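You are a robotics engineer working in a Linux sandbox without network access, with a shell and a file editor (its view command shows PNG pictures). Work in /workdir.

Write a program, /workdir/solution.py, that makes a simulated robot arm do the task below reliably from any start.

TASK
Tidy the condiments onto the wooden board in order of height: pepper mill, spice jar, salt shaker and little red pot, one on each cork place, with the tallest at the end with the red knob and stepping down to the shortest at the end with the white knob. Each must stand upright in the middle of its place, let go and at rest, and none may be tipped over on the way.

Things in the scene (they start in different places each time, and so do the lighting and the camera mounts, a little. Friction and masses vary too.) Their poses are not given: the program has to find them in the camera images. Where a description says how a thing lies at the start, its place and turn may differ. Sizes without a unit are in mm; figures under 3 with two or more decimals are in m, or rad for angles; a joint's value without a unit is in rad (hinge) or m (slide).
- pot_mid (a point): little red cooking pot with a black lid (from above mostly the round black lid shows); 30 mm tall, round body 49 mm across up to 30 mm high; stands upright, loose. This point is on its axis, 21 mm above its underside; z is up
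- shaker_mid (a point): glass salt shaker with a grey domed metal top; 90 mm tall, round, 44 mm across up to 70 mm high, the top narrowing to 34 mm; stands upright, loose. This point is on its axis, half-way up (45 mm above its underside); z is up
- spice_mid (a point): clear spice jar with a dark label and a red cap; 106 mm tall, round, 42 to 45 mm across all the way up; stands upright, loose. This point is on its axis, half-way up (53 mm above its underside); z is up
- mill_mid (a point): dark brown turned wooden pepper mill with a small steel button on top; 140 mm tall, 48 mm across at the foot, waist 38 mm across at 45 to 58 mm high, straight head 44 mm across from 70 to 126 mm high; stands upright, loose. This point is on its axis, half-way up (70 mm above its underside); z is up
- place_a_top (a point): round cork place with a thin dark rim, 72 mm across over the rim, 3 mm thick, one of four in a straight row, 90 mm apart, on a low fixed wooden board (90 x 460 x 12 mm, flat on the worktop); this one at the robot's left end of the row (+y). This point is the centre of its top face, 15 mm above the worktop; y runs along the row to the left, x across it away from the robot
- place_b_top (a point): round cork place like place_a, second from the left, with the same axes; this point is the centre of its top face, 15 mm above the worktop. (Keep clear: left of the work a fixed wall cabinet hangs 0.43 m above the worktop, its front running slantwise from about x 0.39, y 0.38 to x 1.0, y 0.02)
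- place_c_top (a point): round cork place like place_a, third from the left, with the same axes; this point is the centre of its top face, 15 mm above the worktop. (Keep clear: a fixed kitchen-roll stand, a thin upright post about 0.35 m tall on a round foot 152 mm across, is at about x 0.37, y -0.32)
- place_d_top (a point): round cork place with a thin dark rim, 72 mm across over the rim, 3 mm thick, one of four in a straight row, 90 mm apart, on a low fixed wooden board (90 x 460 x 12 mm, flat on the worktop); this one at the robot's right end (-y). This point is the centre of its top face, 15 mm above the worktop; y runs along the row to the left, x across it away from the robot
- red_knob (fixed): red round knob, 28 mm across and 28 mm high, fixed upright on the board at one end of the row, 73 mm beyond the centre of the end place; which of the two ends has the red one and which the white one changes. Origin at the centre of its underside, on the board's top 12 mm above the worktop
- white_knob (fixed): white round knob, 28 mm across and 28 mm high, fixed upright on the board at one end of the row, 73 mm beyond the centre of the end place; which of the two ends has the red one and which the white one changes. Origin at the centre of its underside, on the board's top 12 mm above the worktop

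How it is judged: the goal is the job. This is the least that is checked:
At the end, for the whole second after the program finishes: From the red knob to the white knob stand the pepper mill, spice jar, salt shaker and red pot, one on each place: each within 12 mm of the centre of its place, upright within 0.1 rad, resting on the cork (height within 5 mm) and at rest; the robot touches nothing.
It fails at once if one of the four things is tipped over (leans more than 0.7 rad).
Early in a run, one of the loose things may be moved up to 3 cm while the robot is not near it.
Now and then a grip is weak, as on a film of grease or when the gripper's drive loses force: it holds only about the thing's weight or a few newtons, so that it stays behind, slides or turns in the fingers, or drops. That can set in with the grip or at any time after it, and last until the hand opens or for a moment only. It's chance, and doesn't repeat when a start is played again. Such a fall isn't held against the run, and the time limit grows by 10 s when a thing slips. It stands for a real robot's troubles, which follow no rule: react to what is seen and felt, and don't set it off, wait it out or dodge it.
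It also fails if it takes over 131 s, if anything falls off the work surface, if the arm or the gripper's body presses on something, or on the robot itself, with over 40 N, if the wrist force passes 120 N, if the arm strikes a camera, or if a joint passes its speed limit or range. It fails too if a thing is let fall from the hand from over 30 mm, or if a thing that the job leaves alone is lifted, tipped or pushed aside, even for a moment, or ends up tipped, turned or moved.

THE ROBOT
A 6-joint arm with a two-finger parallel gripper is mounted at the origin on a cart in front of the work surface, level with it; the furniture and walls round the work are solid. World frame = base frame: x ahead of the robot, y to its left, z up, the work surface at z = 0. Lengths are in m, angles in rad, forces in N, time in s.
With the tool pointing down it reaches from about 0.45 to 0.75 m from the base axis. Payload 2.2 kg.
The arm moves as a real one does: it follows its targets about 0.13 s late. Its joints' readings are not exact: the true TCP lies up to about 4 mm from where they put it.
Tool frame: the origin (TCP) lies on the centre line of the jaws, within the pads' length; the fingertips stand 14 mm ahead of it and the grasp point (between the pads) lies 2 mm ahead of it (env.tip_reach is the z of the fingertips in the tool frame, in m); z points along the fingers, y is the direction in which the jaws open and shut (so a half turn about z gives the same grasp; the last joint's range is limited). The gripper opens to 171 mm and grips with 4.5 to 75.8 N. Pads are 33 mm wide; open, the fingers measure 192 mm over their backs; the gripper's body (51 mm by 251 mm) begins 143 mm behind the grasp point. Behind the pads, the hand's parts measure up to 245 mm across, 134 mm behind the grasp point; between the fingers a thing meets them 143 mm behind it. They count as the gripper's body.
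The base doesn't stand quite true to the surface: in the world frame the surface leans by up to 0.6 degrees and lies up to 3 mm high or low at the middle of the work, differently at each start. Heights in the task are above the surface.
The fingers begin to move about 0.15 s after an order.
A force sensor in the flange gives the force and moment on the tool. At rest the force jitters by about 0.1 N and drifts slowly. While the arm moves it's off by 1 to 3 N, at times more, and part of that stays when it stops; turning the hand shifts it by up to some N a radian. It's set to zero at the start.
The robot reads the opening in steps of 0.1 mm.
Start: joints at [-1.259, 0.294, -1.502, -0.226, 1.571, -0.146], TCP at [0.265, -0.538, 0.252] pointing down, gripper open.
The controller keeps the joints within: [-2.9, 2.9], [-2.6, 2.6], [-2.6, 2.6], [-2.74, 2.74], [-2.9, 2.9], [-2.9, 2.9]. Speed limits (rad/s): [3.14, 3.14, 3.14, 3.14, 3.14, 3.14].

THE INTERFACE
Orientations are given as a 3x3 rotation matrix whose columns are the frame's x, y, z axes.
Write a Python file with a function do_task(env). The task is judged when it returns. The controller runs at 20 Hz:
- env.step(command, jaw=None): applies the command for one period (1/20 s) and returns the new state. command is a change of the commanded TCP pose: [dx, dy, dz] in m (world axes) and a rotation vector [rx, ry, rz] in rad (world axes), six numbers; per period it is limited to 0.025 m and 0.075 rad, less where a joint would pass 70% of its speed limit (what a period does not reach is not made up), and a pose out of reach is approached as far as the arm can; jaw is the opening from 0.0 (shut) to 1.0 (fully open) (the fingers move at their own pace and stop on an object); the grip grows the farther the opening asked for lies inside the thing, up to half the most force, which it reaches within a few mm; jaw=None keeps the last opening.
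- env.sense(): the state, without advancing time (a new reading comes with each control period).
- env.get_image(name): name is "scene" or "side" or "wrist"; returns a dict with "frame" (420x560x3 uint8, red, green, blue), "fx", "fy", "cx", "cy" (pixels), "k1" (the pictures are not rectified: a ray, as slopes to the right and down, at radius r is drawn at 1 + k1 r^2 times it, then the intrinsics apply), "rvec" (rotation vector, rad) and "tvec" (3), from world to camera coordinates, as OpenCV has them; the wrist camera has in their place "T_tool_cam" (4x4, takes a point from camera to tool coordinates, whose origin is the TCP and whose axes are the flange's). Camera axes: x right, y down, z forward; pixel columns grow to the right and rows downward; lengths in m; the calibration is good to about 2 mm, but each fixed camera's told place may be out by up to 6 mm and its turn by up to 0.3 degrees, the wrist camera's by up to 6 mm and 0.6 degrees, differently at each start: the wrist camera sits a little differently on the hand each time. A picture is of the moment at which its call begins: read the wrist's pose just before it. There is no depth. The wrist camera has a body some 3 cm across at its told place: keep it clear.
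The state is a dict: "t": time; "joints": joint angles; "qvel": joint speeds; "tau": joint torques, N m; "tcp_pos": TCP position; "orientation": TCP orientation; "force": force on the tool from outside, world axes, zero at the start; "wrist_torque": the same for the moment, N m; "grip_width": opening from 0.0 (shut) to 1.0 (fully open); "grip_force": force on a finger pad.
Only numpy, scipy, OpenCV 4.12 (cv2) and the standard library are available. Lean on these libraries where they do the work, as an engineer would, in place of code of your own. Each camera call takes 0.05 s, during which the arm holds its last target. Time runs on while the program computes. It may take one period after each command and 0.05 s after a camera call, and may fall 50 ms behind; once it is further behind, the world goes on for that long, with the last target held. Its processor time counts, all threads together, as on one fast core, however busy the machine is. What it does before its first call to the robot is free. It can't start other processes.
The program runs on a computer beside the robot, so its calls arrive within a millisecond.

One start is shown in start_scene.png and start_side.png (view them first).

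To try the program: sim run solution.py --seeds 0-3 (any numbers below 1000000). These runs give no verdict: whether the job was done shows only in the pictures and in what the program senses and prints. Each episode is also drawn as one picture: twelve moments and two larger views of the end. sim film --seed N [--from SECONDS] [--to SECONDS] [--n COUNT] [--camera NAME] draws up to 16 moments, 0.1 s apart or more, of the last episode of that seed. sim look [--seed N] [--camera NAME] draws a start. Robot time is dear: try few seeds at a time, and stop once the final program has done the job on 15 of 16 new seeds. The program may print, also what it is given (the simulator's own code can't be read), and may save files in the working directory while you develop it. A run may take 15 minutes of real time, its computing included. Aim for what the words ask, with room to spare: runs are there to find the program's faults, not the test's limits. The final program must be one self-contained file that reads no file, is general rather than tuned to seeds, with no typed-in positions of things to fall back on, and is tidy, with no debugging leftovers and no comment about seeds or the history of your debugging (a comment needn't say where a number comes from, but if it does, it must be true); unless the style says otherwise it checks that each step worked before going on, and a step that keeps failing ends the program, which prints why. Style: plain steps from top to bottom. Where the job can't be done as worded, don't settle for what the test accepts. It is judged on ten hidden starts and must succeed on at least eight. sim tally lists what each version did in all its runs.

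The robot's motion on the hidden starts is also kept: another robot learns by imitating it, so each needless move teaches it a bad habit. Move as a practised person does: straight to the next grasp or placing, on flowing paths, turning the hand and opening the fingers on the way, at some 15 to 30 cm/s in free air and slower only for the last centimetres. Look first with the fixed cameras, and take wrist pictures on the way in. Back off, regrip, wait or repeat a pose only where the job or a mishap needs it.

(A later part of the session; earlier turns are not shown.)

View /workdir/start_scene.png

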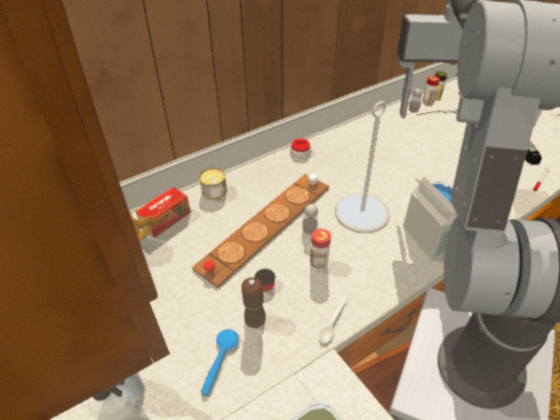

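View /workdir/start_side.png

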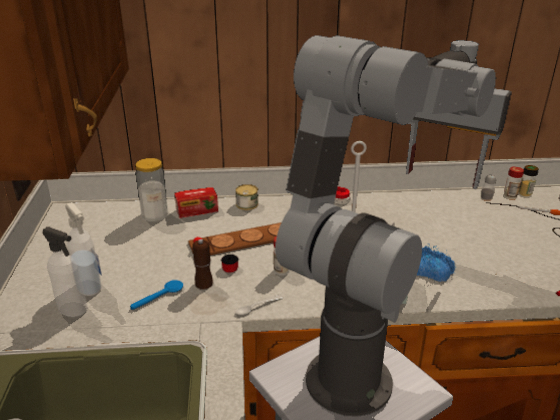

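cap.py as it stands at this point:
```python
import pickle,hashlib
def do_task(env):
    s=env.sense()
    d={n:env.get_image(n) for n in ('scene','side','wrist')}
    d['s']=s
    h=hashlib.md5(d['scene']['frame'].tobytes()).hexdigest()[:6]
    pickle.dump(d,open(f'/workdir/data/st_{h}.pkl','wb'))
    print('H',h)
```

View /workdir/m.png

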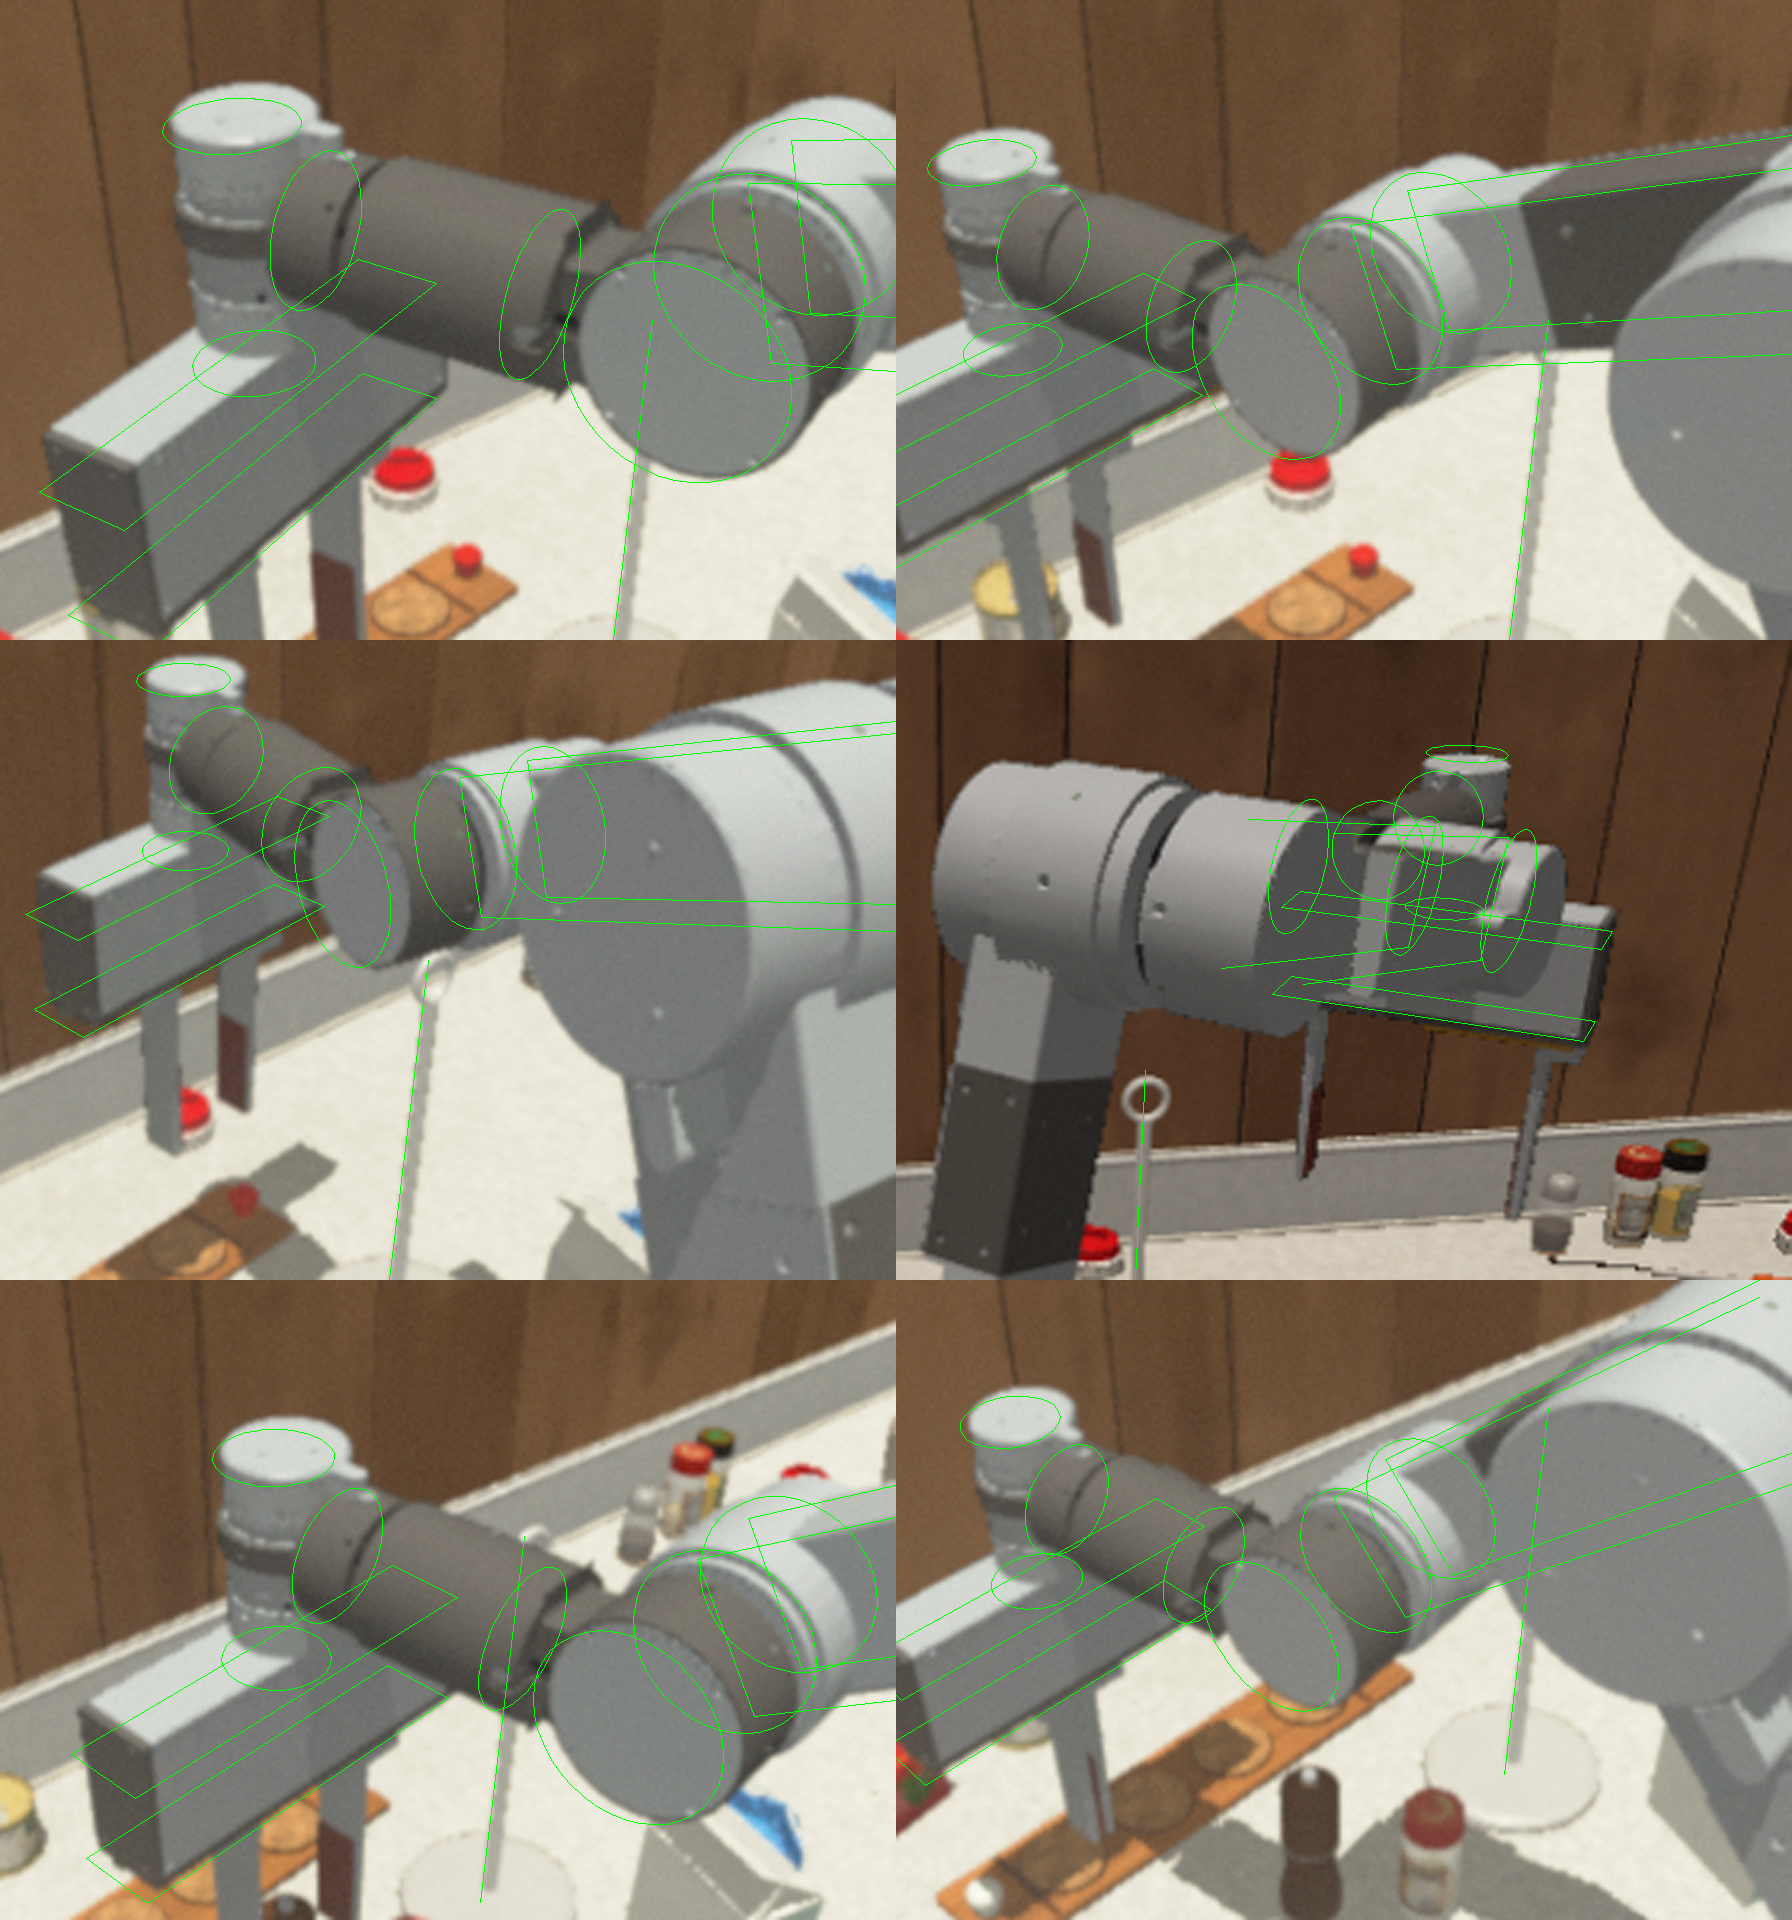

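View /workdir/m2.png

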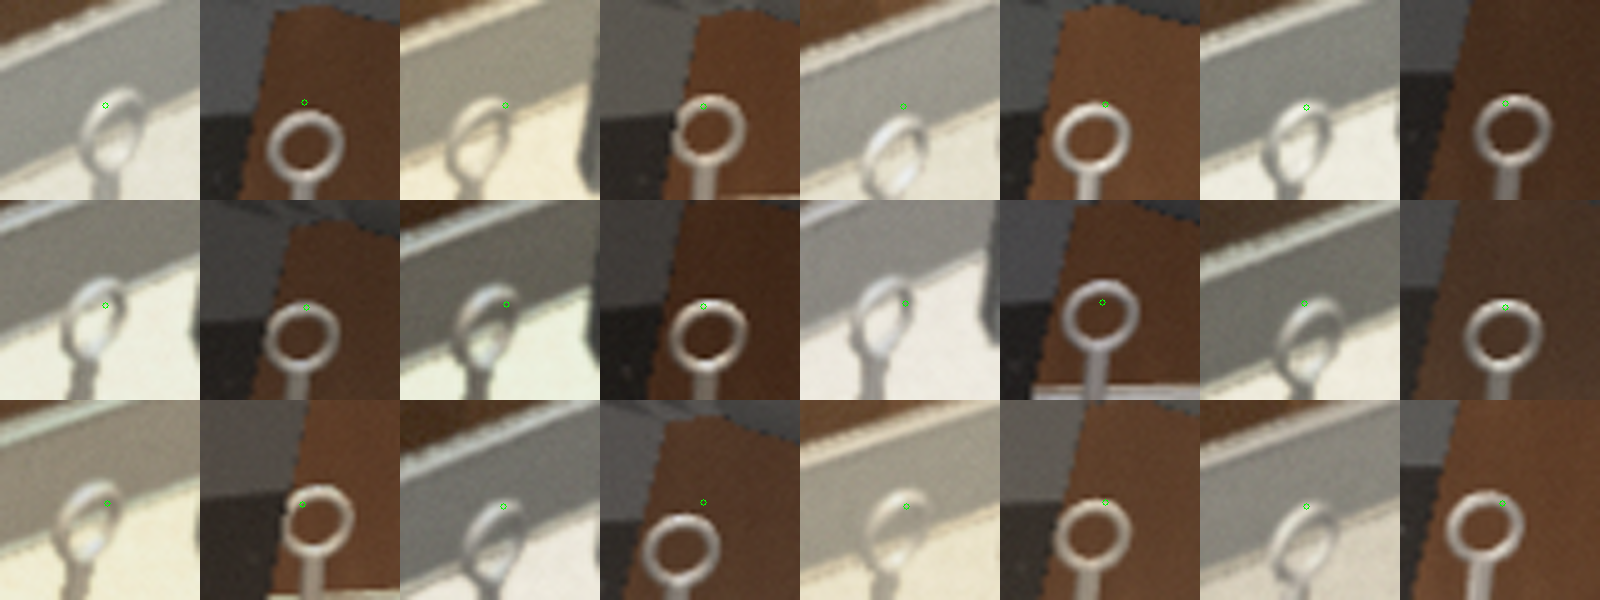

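```bash
cd /workdir; cat > feas.py <<'E'
import numpy as np
np.set_printoptions(precision=0,suppress=True,linewidth=150)
def hand(yaw,tilt):
    f=np.array([np.cos(yaw),np.sin(yaw),0]);y=np.array([np.sin(yaw),-np.cos(yaw),0]);z=-np.sin(tilt)*f-np.cos(tilt)*np.array([0,0,1.])
    return np.stack([np.cross(y,z),y,z],1)
def clear(p,R):
    z=R[:,2];W=p-.3036*z;q1=np.arctan2(W[1],W[0])-np.arcsin(.0874/np.hypot(*W[:2]))
    L=np.array([-np.sin(q1),np.cos(q1),0]);f=np.array([np.cos(q1),np.sin(q1),0]);a=np.cross(z,L);a/=np.linalg.norm(a)
    J=W-.2224*a;J0=J-.0874*L;v=J0-[0,0,.3192];D=np.linalg.norm(v)
    if D>.595: return -99
    t2=np.arctan2(v@f,v[2])-np.arccos((.3147**2+D*D-.2872**2)/(2*.3147*D));E=np.array([0,0,.3192])+.3147*(np.sin(t2)*f+[0,0,np.cos(t2)])
    S=[];lin=lambda A,B,r,n:[S.append([*(A+(B-A)*u),r]) for u in np.linspace(0,1,n)]
    lin(J0-.03*L,J0+.1*L,.05,9);lin(J,W,.042,12);lin(J0,E,.05,12);lin(W-.03*z,W+.08*z,.036,6)
    for zz in(-.16,-.19,-.22): lin(p+R@[0,-.11,zz],p+R@[0,.11,zz],.034,10)
    S=np.array(S)
    d=np.linalg.norm(S[:,:3]-np.c_[[[.37,-.32]]*len(S),np.minimum(S[:,2],.333)],axis=1)-S[:,3]-.019
    return d.min()*1000
for P in([.49,-.38,.039],[.525,-.425,.039],[.555,-.335,.039],[.57,-.40,.039],[.565,-.345,.06],[.54,-.31,.06],[.565,-.345,.09],[.5,-.4,.12],[.42,-.18,.024]):
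    print(P,'yaw -60..90')
    for t in(0,15,20,25,30,35): print(t,np.array([clear(np.array(P),hand(np.radians(y),np.radians(t))) for y in range(-60,91,15)]))
E
python3 feas.py; python3 -c "
import pickle,cv2,numpy as np
o=[cv2.resize(pickle.load(open(f'data/s{i}.pkl','rb'))['scene']['frame'][170:360,165:365,::-1],None,fx=2.5,fy=2.5,interpolation=2) for i in range(2,14)]
cv2.imwrite('m.png',np.vstack([np.hstack(o[i:i+4]) for i in(0,4,8)]))"
```

View /workdir/m.png

```text
[0.49, -0.38, 0.039] yaw -60..90
0 [-15. -15. -15. -15. -15. -15. -15. -15. -28. -19. -15.]
15 [-12. -11. -12. -15. -17. -14.  -3.  14.   2. -27. -43.]
20 [ -1.   2.  -1.  -8. -17. -23. -16.   6.  14. -18. -42.]
25 [ 19.  23.  18.   9.  -7. -25. -25.   1.  26.  -7. -40.]
30 [ 43.  30.  21.  17.  11. -15. -25.   0.  36.   4. -31.]
35 [-99. -99. -99. -99.  19.   4. -15.   3.  40.  15. -20.]
[0.525, -0.425, 0.039] yaw -60..90
0 [-28. -28. -28. -28. -28. -28. -28. -28. -28. -28. -28.]
15 [  2.   5.   2.  -6. -19. -35. -47. -39. -19.  -0.  13.]
20 [ 30.  25.  16.   7.  -4. -21. -46. -47. -20.   6.   1.]
25 [-99. -99. -99.   6.   4.  -6. -38. -49. -19.  10.  -6.]
30 [-99. -99. -99. -99. -99.   4. -21. -38. -14.  16.  -8.]
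35 [-99. -99. -99. -99. -99.   8.  -1. -23.  -6.  21.  -8.]
[0.555, -0.335, 0.039] yaw -60..90
0 [1. 1. 1. 1. 1. 1. 1. 1. 1. 1. 1.]
15 [-14. -10. -10. -13. -17. -19. -17.  -8.   7.  22.  27.]
20 [ 5. 10. 14. 10.  4. -3. -6. -0. 15. 33. 32.]
25 [17. 19. 22. 29. 29. 18. 10. 12. 26. 44. 39.]
30 [ 14. -99. -99. -99.  41.  42.  29.  26.  37.  55.  46.]
35 [-99. -99. -99. -99. -99.  59.  50.  42.  50.  67.  54.]
[0.57, -0.4, 0.039] yaw -60..90
0 [-45. -45. -45. -45. -45. -45. -45. -45. -45. -45. -45.]
15 [  7.   5.   3.   0.  -5. -18. -38. -54. -44. -27. -10.]
20 [ 13.   7.   4.   6.   8.   4. -19. -37. -33. -17.   1.]
25 [-99. -99. -99. -99. -99.  17.   1. -19. -19.  -5.  13.]
30 [-99. -99. -99. -99. -99.  19.  23.  -0.  -4.   7.  25.]
35 [-99. -99. -99. -99. -99. -99.  37.  18.  11.  20.  36.]
[0.565, -0.345, 0.06] yaw -60..90
0 [-6. -6. -6. -6. -6. -6. -6. -6. -6. -6. -6.]
15 [ 9. 14. 15. 11.  5. -3. -8. -9. -2. 10. 24.]
20 [27. 31. 34. 35. 26. 15.  5.  1.  7. 21. 37.]
25 [33. 29. 30. 39. 48. 37. 22. 13. 18. 33. 42.]
30 [-99. -99. -99. -99. -99.  60.  41.  28.  31.  45.  48.]
35 [-99. -99. -99. -99. -99. -99.  62.  44.  44.  58.  55.]
[0.54, -0.31, 0.06] yaw -60..90
0 [30. 30. 30. 30. 30. 30. 30. 30. 30. 21.  8.]
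15 [ 8.  9.  9.  8.  7.  8. 13. 21. 33. 47. 26.]
20 [16. 21. 22. 21. 19. 17. 18. 25. 38. 57. 35.]
25 [31. 37. 42. 41. 36. 31. 28. 32. 46. 66. 45.]
30 [38. 37. 41. 52. 58. 50. 42. 43. 56. 77. 55.]
35 [-99. -99. -99. -99.  61.  71.  60.  55.  66.  87.  65.]
[0.565, -0.345, 0.09] yaw -60..90
0 [13. 13. 13. 13. 13. 13. 13. 13. 13. 13. 13.]
15 [38. 43. 43. 39. 33. 25. 17. 12. 11. 16. 26.]
20 [54. 57. 58. 60. 52. 40. 28. 19. 17. 24. 37.]
25 [ 55. -99. -99.  58.  68.  59.  42.  29.  25.  34.  42.]
30 [-99. -99. -99. -99. -99.  78.  59.  41.  35.  45.  48.]
35 [-99. -99. -99. -99. -99. -99.  77.  55.  46.  58.  55.]
[0.5, -0.4, 0.12] yaw -60..90
0 [ 38.  38.  38.  38.  38.  38.  24.  -1. -10.   4.  29.]
15 [ 68.  69.  67.  62.  55.  47.  41.  33.   3. -17. -22.]
20 [ 83.  85.  83.  75.  64.  50.  38.  31.  13. -15. -32.]
25 [100.  90.  84.  81.  74.  55.  36.  26.  23. -10. -33.]
30 [-99. -99. -99. -99.  77.  63.  38.  23.  27.  -2. -33.]
35 [-99. -99. -99. -99. -99.  75.  44.  23.  28.   7. -30.]
[0.42, -0.18, 0.024] yaw -60..90
0 [ 43.  15.  -8. -13.   5.  32.  61.  81.  88.  88.  87.]
15 [-14. -28. -14.  13.  43.  74. 102. 123. 135. 137. 129.]
20 [-32. -29.  -7.  24.  56.  87. 115. 136. 148. 150. 142.]
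25 [-48. -28.   2.  35.  68. 100. 124. 149. 161. 163. 155.]
30 [-49. -24.  11.  47.  67.  90. 117. 147. 173. 175. 167.]
35 [-47. -16.  19.  35.  58.  85. 114. 145. 179. 187. 179.]
```

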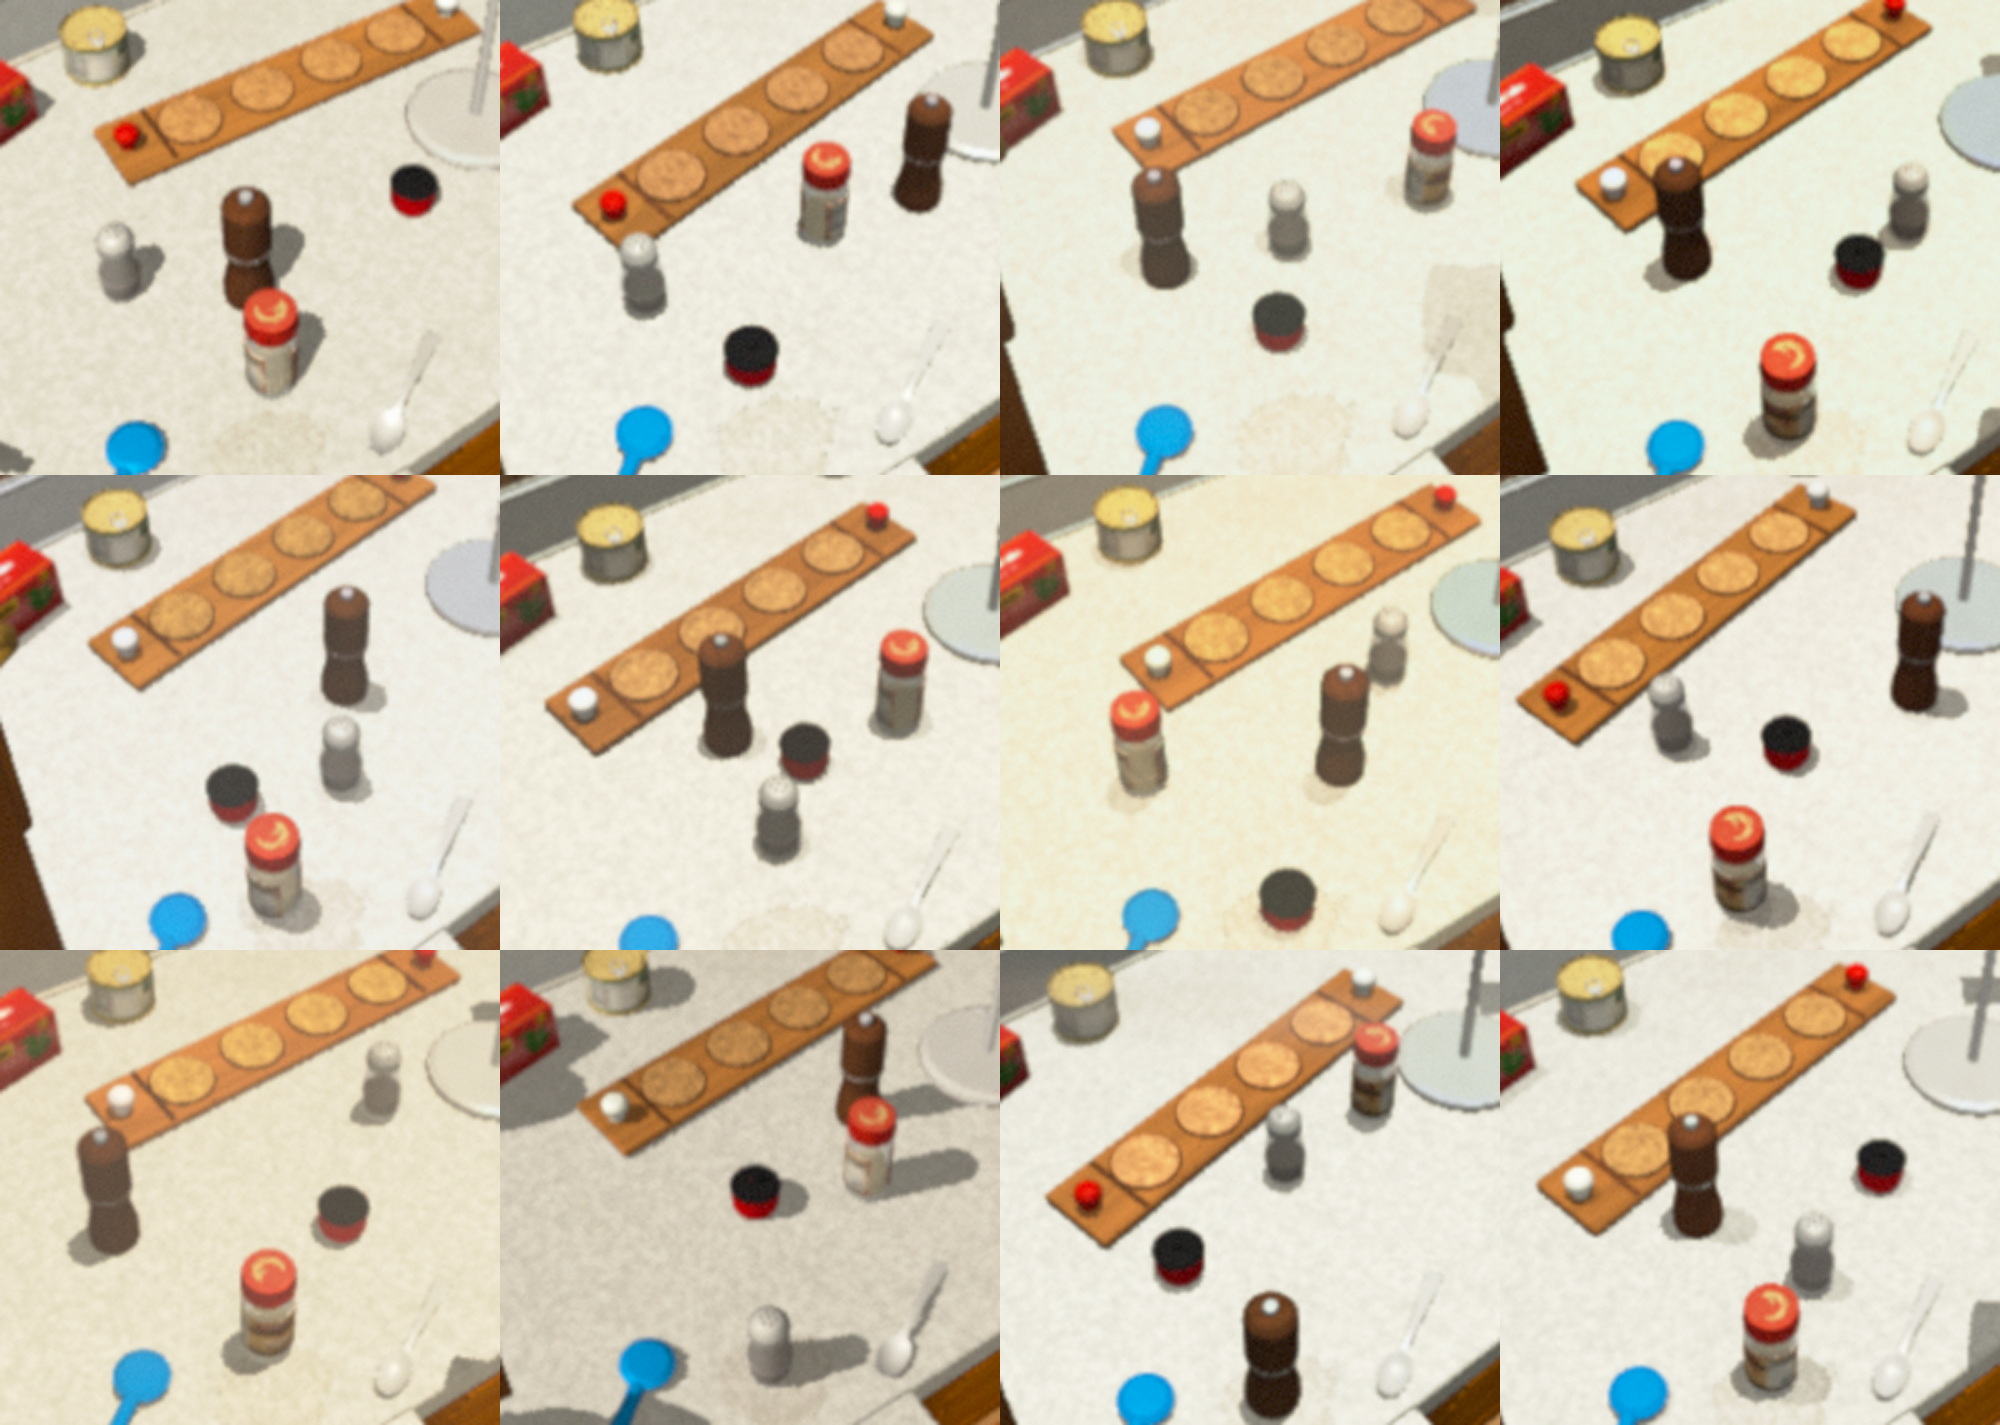

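```bash
cd /workdir; cat > ex2.py <<'E'
import pickle,numpy as np,hashlib
from scipy.interpolate import CubicSpline
def do_task(env):
    ims=[];log=[]
    s=env.sense(); ims.append({'s':s,**{k:env.get_image(k) for k in('wrist','scene','side')}})
    K=np.array([[.265,-.538,.252,-1.113],[.52,-.42,.25,-.7],[.56,-.18,.22,-.3],[.56,0.02,.18,0],[.46,0.08,.18,0],[.43,-.12,.18,.2]])
    c=CubicSpline([0,1.6,2.7,3.7,4.4,5.5],K,bc_type='clamped');cur=K[0];t0=env.sense()['t'];i=0
    while True:
        t=env.sense()['t']-t0;i+=1
        if t>5.6:break
        pic=i%5==0
        n=c(min(5.5,t+(.075 if pic else .05)));d=n-cur;cur=n
        s=env.step([*d[:3],0,0,d[3]],.45);log.append(dict(s,cmd=cur))
        if pic:
            ims.append({'s':s,'wrist':env.get_image('wrist')})
        if i==38:
            ims.append({'s':env.sense(),'scene':env.get_image('scene')})
    h=hashlib.md5(ims[0]['scene']['frame'].tobytes()).hexdigest()[:6];print('H',h)
    pickle.dump((log,ims),open(f'/workdir/data/st_{h}.pkl','wb'))
E
sim run ex2.py --seeds 2,5,11 > o.txt; cat o.txt; python3 - <<'E'
import re,os,pickle,cv2,numpy as np
t=open('o.txt').read();o=[]
for s,h in re.findall(r'seed (\d+): ran.*?H (\w+)',t,re.S):
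    os.rename(f'data/st_{h}.pkl',f'data/w{s}.pkl');l,I=pickle.load(open(f'data/w{s}.pkl','rb'));I=[i for i in I if 'wrist' in i]
    o.append(np.hstack([I[i]['wrist']['frame'][:340,:,::-1] for i in(5,8,10,12)]));o.append(np.hstack([I[i]['wrist']['frame'][:340,:,::-1] for i in(13,14,16,18)]))
cv2.imwrite('m.png',np.vstack(o))
for s in l[20:42]:print(round(s['t'],3),s['qvel'].round(3),(s['cmd'][:3]-s['tcp_pos']).round(4))
E
```

View /workdir/m.png

```text
seed 2: ran (7.1 s)
  peaks (forces smoothed over 0.04 s; joint_speed as a share of its limit): {'wrist_N': 4.88, 'joint_speed': 0.29}
  printed:
    H c643a0
seed 5: ran (7.22 s, 0.12 s of it while the program computed)
  peaks (forces smoothed over 0.04 s; joint_speed as a share of its limit): {'wrist_N': 4.89, 'joint_speed': 0.29}
  printed:
    H edfbfc
seed 11: ran (7.1 s)
  peaks (forces smoothed over 0.04 s; joint_speed as a share of its limit): {'wrist_N': 4.87, 'joint_speed': 0.29}
  printed:
    H 7ff5c6
seed 2 drawn, picture: /workdir/pics/film_18_2.png
seed 5 drawn, picture: /workdir/pics/film_18_5.png
seed 11 drawn, picture: /workdir/pics/film_18_11.png
3 run
1.4 [0.339 0.173 0.237 0.09  0.021 0.007] [0.0227 0.0125 0.0004]
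1.45 [ 0.286  0.185  0.268  0.077 -0.037  0.001] [0.024  0.0143 0.0006]
1.5 [ 0.366  0.182  0.261  0.077  0.005 -0.002] [0.0242 0.016  0.0004]
1.55 [ 0.384  0.165  0.234  0.066  0.006 -0.005] [0.0222 0.016  0.0003]
1.6 [ 0.349  0.147  0.198  0.052 -0.016 -0.027] [ 0.0247  0.0203 -0.    ]
1.7 [ 0.323  0.077  0.087  0.024  0.023 -0.031] [0.0171 0.0171 0.0003]
1.75 [ 0.259  0.048  0.048 -0.009 -0.04  -0.04 ] [0.0171 0.0193 0.0002]
1.8 [ 0.327  0.015 -0.006 -0.001 -0.003 -0.047] [ 0.0166  0.0212 -0.0001]
1.85 [ 0.352 -0.007 -0.046 -0.051  0.009 -0.051] [ 0.0142  0.0212 -0.0002]
1.9 [ 0.315 -0.05  -0.136 -0.096 -0.014 -0.057] [ 0.0139  0.0267 -0.001 ]
2.0 [ 0.296 -0.109 -0.216 -0.097  0.022 -0.05 ] [0.0084 0.0219 0.    ]
2.05 [ 0.23  -0.169 -0.302 -0.161 -0.042 -0.063] [ 0.0079  0.0243 -0.0005]
2.1 [ 0.298 -0.211 -0.364 -0.177 -0.005 -0.06 ] [ 0.0075  0.0265 -0.0013]
2.15 [ 0.33  -0.23  -0.403 -0.178  0.008 -0.062] [ 0.0057  0.0262 -0.0019]
2.2 [ 0.3   -0.249 -0.445 -0.207 -0.014 -0.063] [ 0.0052  0.0317 -0.0029]
2.3 [ 0.293 -0.224 -0.388 -0.172  0.024 -0.046] [ 0.0025  0.0254 -0.0026]
2.35 [ 0.232 -0.258 -0.458 -0.221 -0.05  -0.053] [ 0.0021  0.028  -0.0033]
2.4 [ 0.32  -0.283 -0.509 -0.229  0.004 -0.051] [ 0.002   0.0296 -0.0037]
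2.5 [ 0.221 -0.202 -0.352 -0.178 -0.002 -0.034] [ 0.0005  0.0294 -0.0042]
2.55 [ 0.263 -0.285 -0.527 -0.276 -0.066 -0.047] [ 0.0012  0.0397 -0.006 ]
2.65 [ 0.359 -0.251 -0.451 -0.178  0.074 -0.031] [-0.0002  0.0269 -0.0045]
2.7 [ 0.247 -0.237 -0.439 -0.235 -0.082 -0.031] [ 0.0004  0.0291 -0.0052]
```

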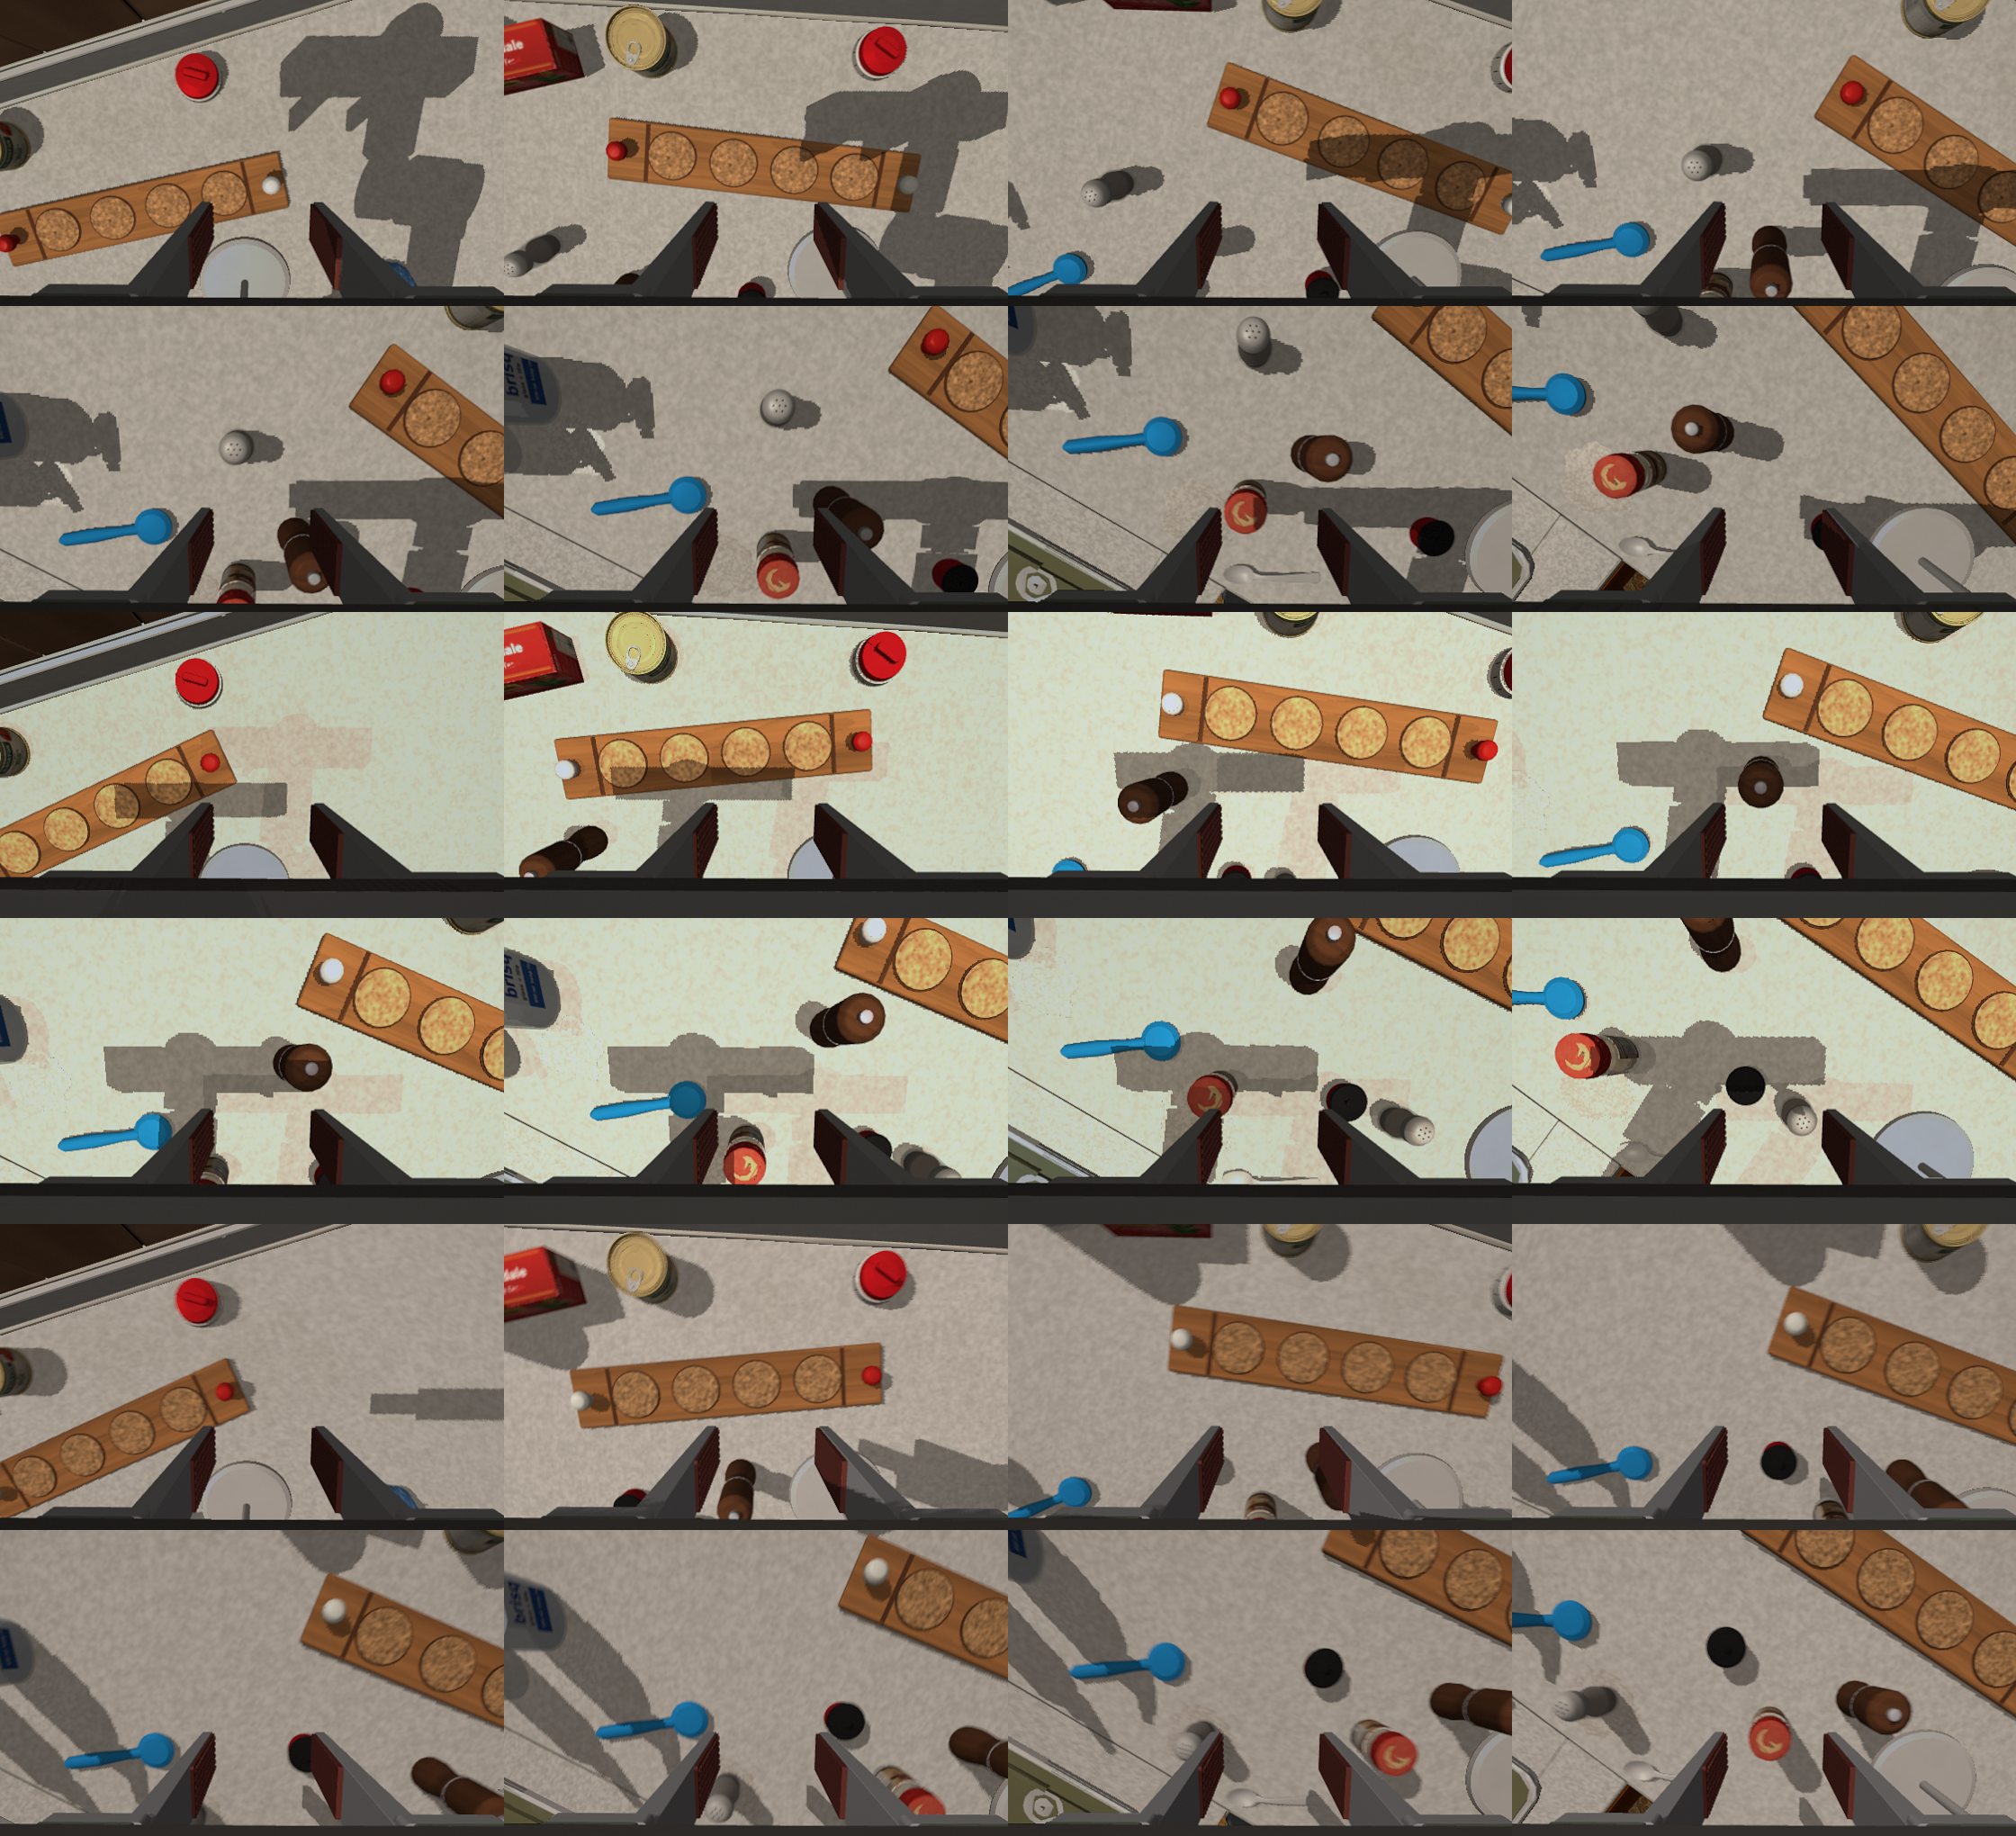

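```bash
cd /workdir; python3 - <<'E'
import pickle,cv2,numpy as np
o=[]
def crop(s,i,u,v):
    l,I=pickle.load(open(f'data/w{s}.pkl','rb'));I=[i for i in I if 'wrist' in i]
    f=I[i]['wrist']['frame'];u=int(u/.9)%560;v=int(v/.9)%340
    f=cv2.copyMakeBorder(f,60,60,60,60,0)
    return cv2.resize(f[v:v+120,u:u+120,::-1],None,fx=4,fy=4,interpolation=2)
o=[crop(2,10,1105,188),crop(2,13,236,447),crop(2,16,1255,342),crop(2,12,1770,262),crop(2,18,1625,475),crop(2,14,775,565),crop(2,14,955,577),crop(5,16,1400,1125),crop(5,18,1610,1055),crop(5,16,1320,955),crop(11,18,1585,1702),crop(5,18,1795,1115)]
cv2.imwrite('m.png',np.vstack([np.hstack(o[i:i+4]) for i in(0,4,8)]))
E
```

View /workdir/m.png

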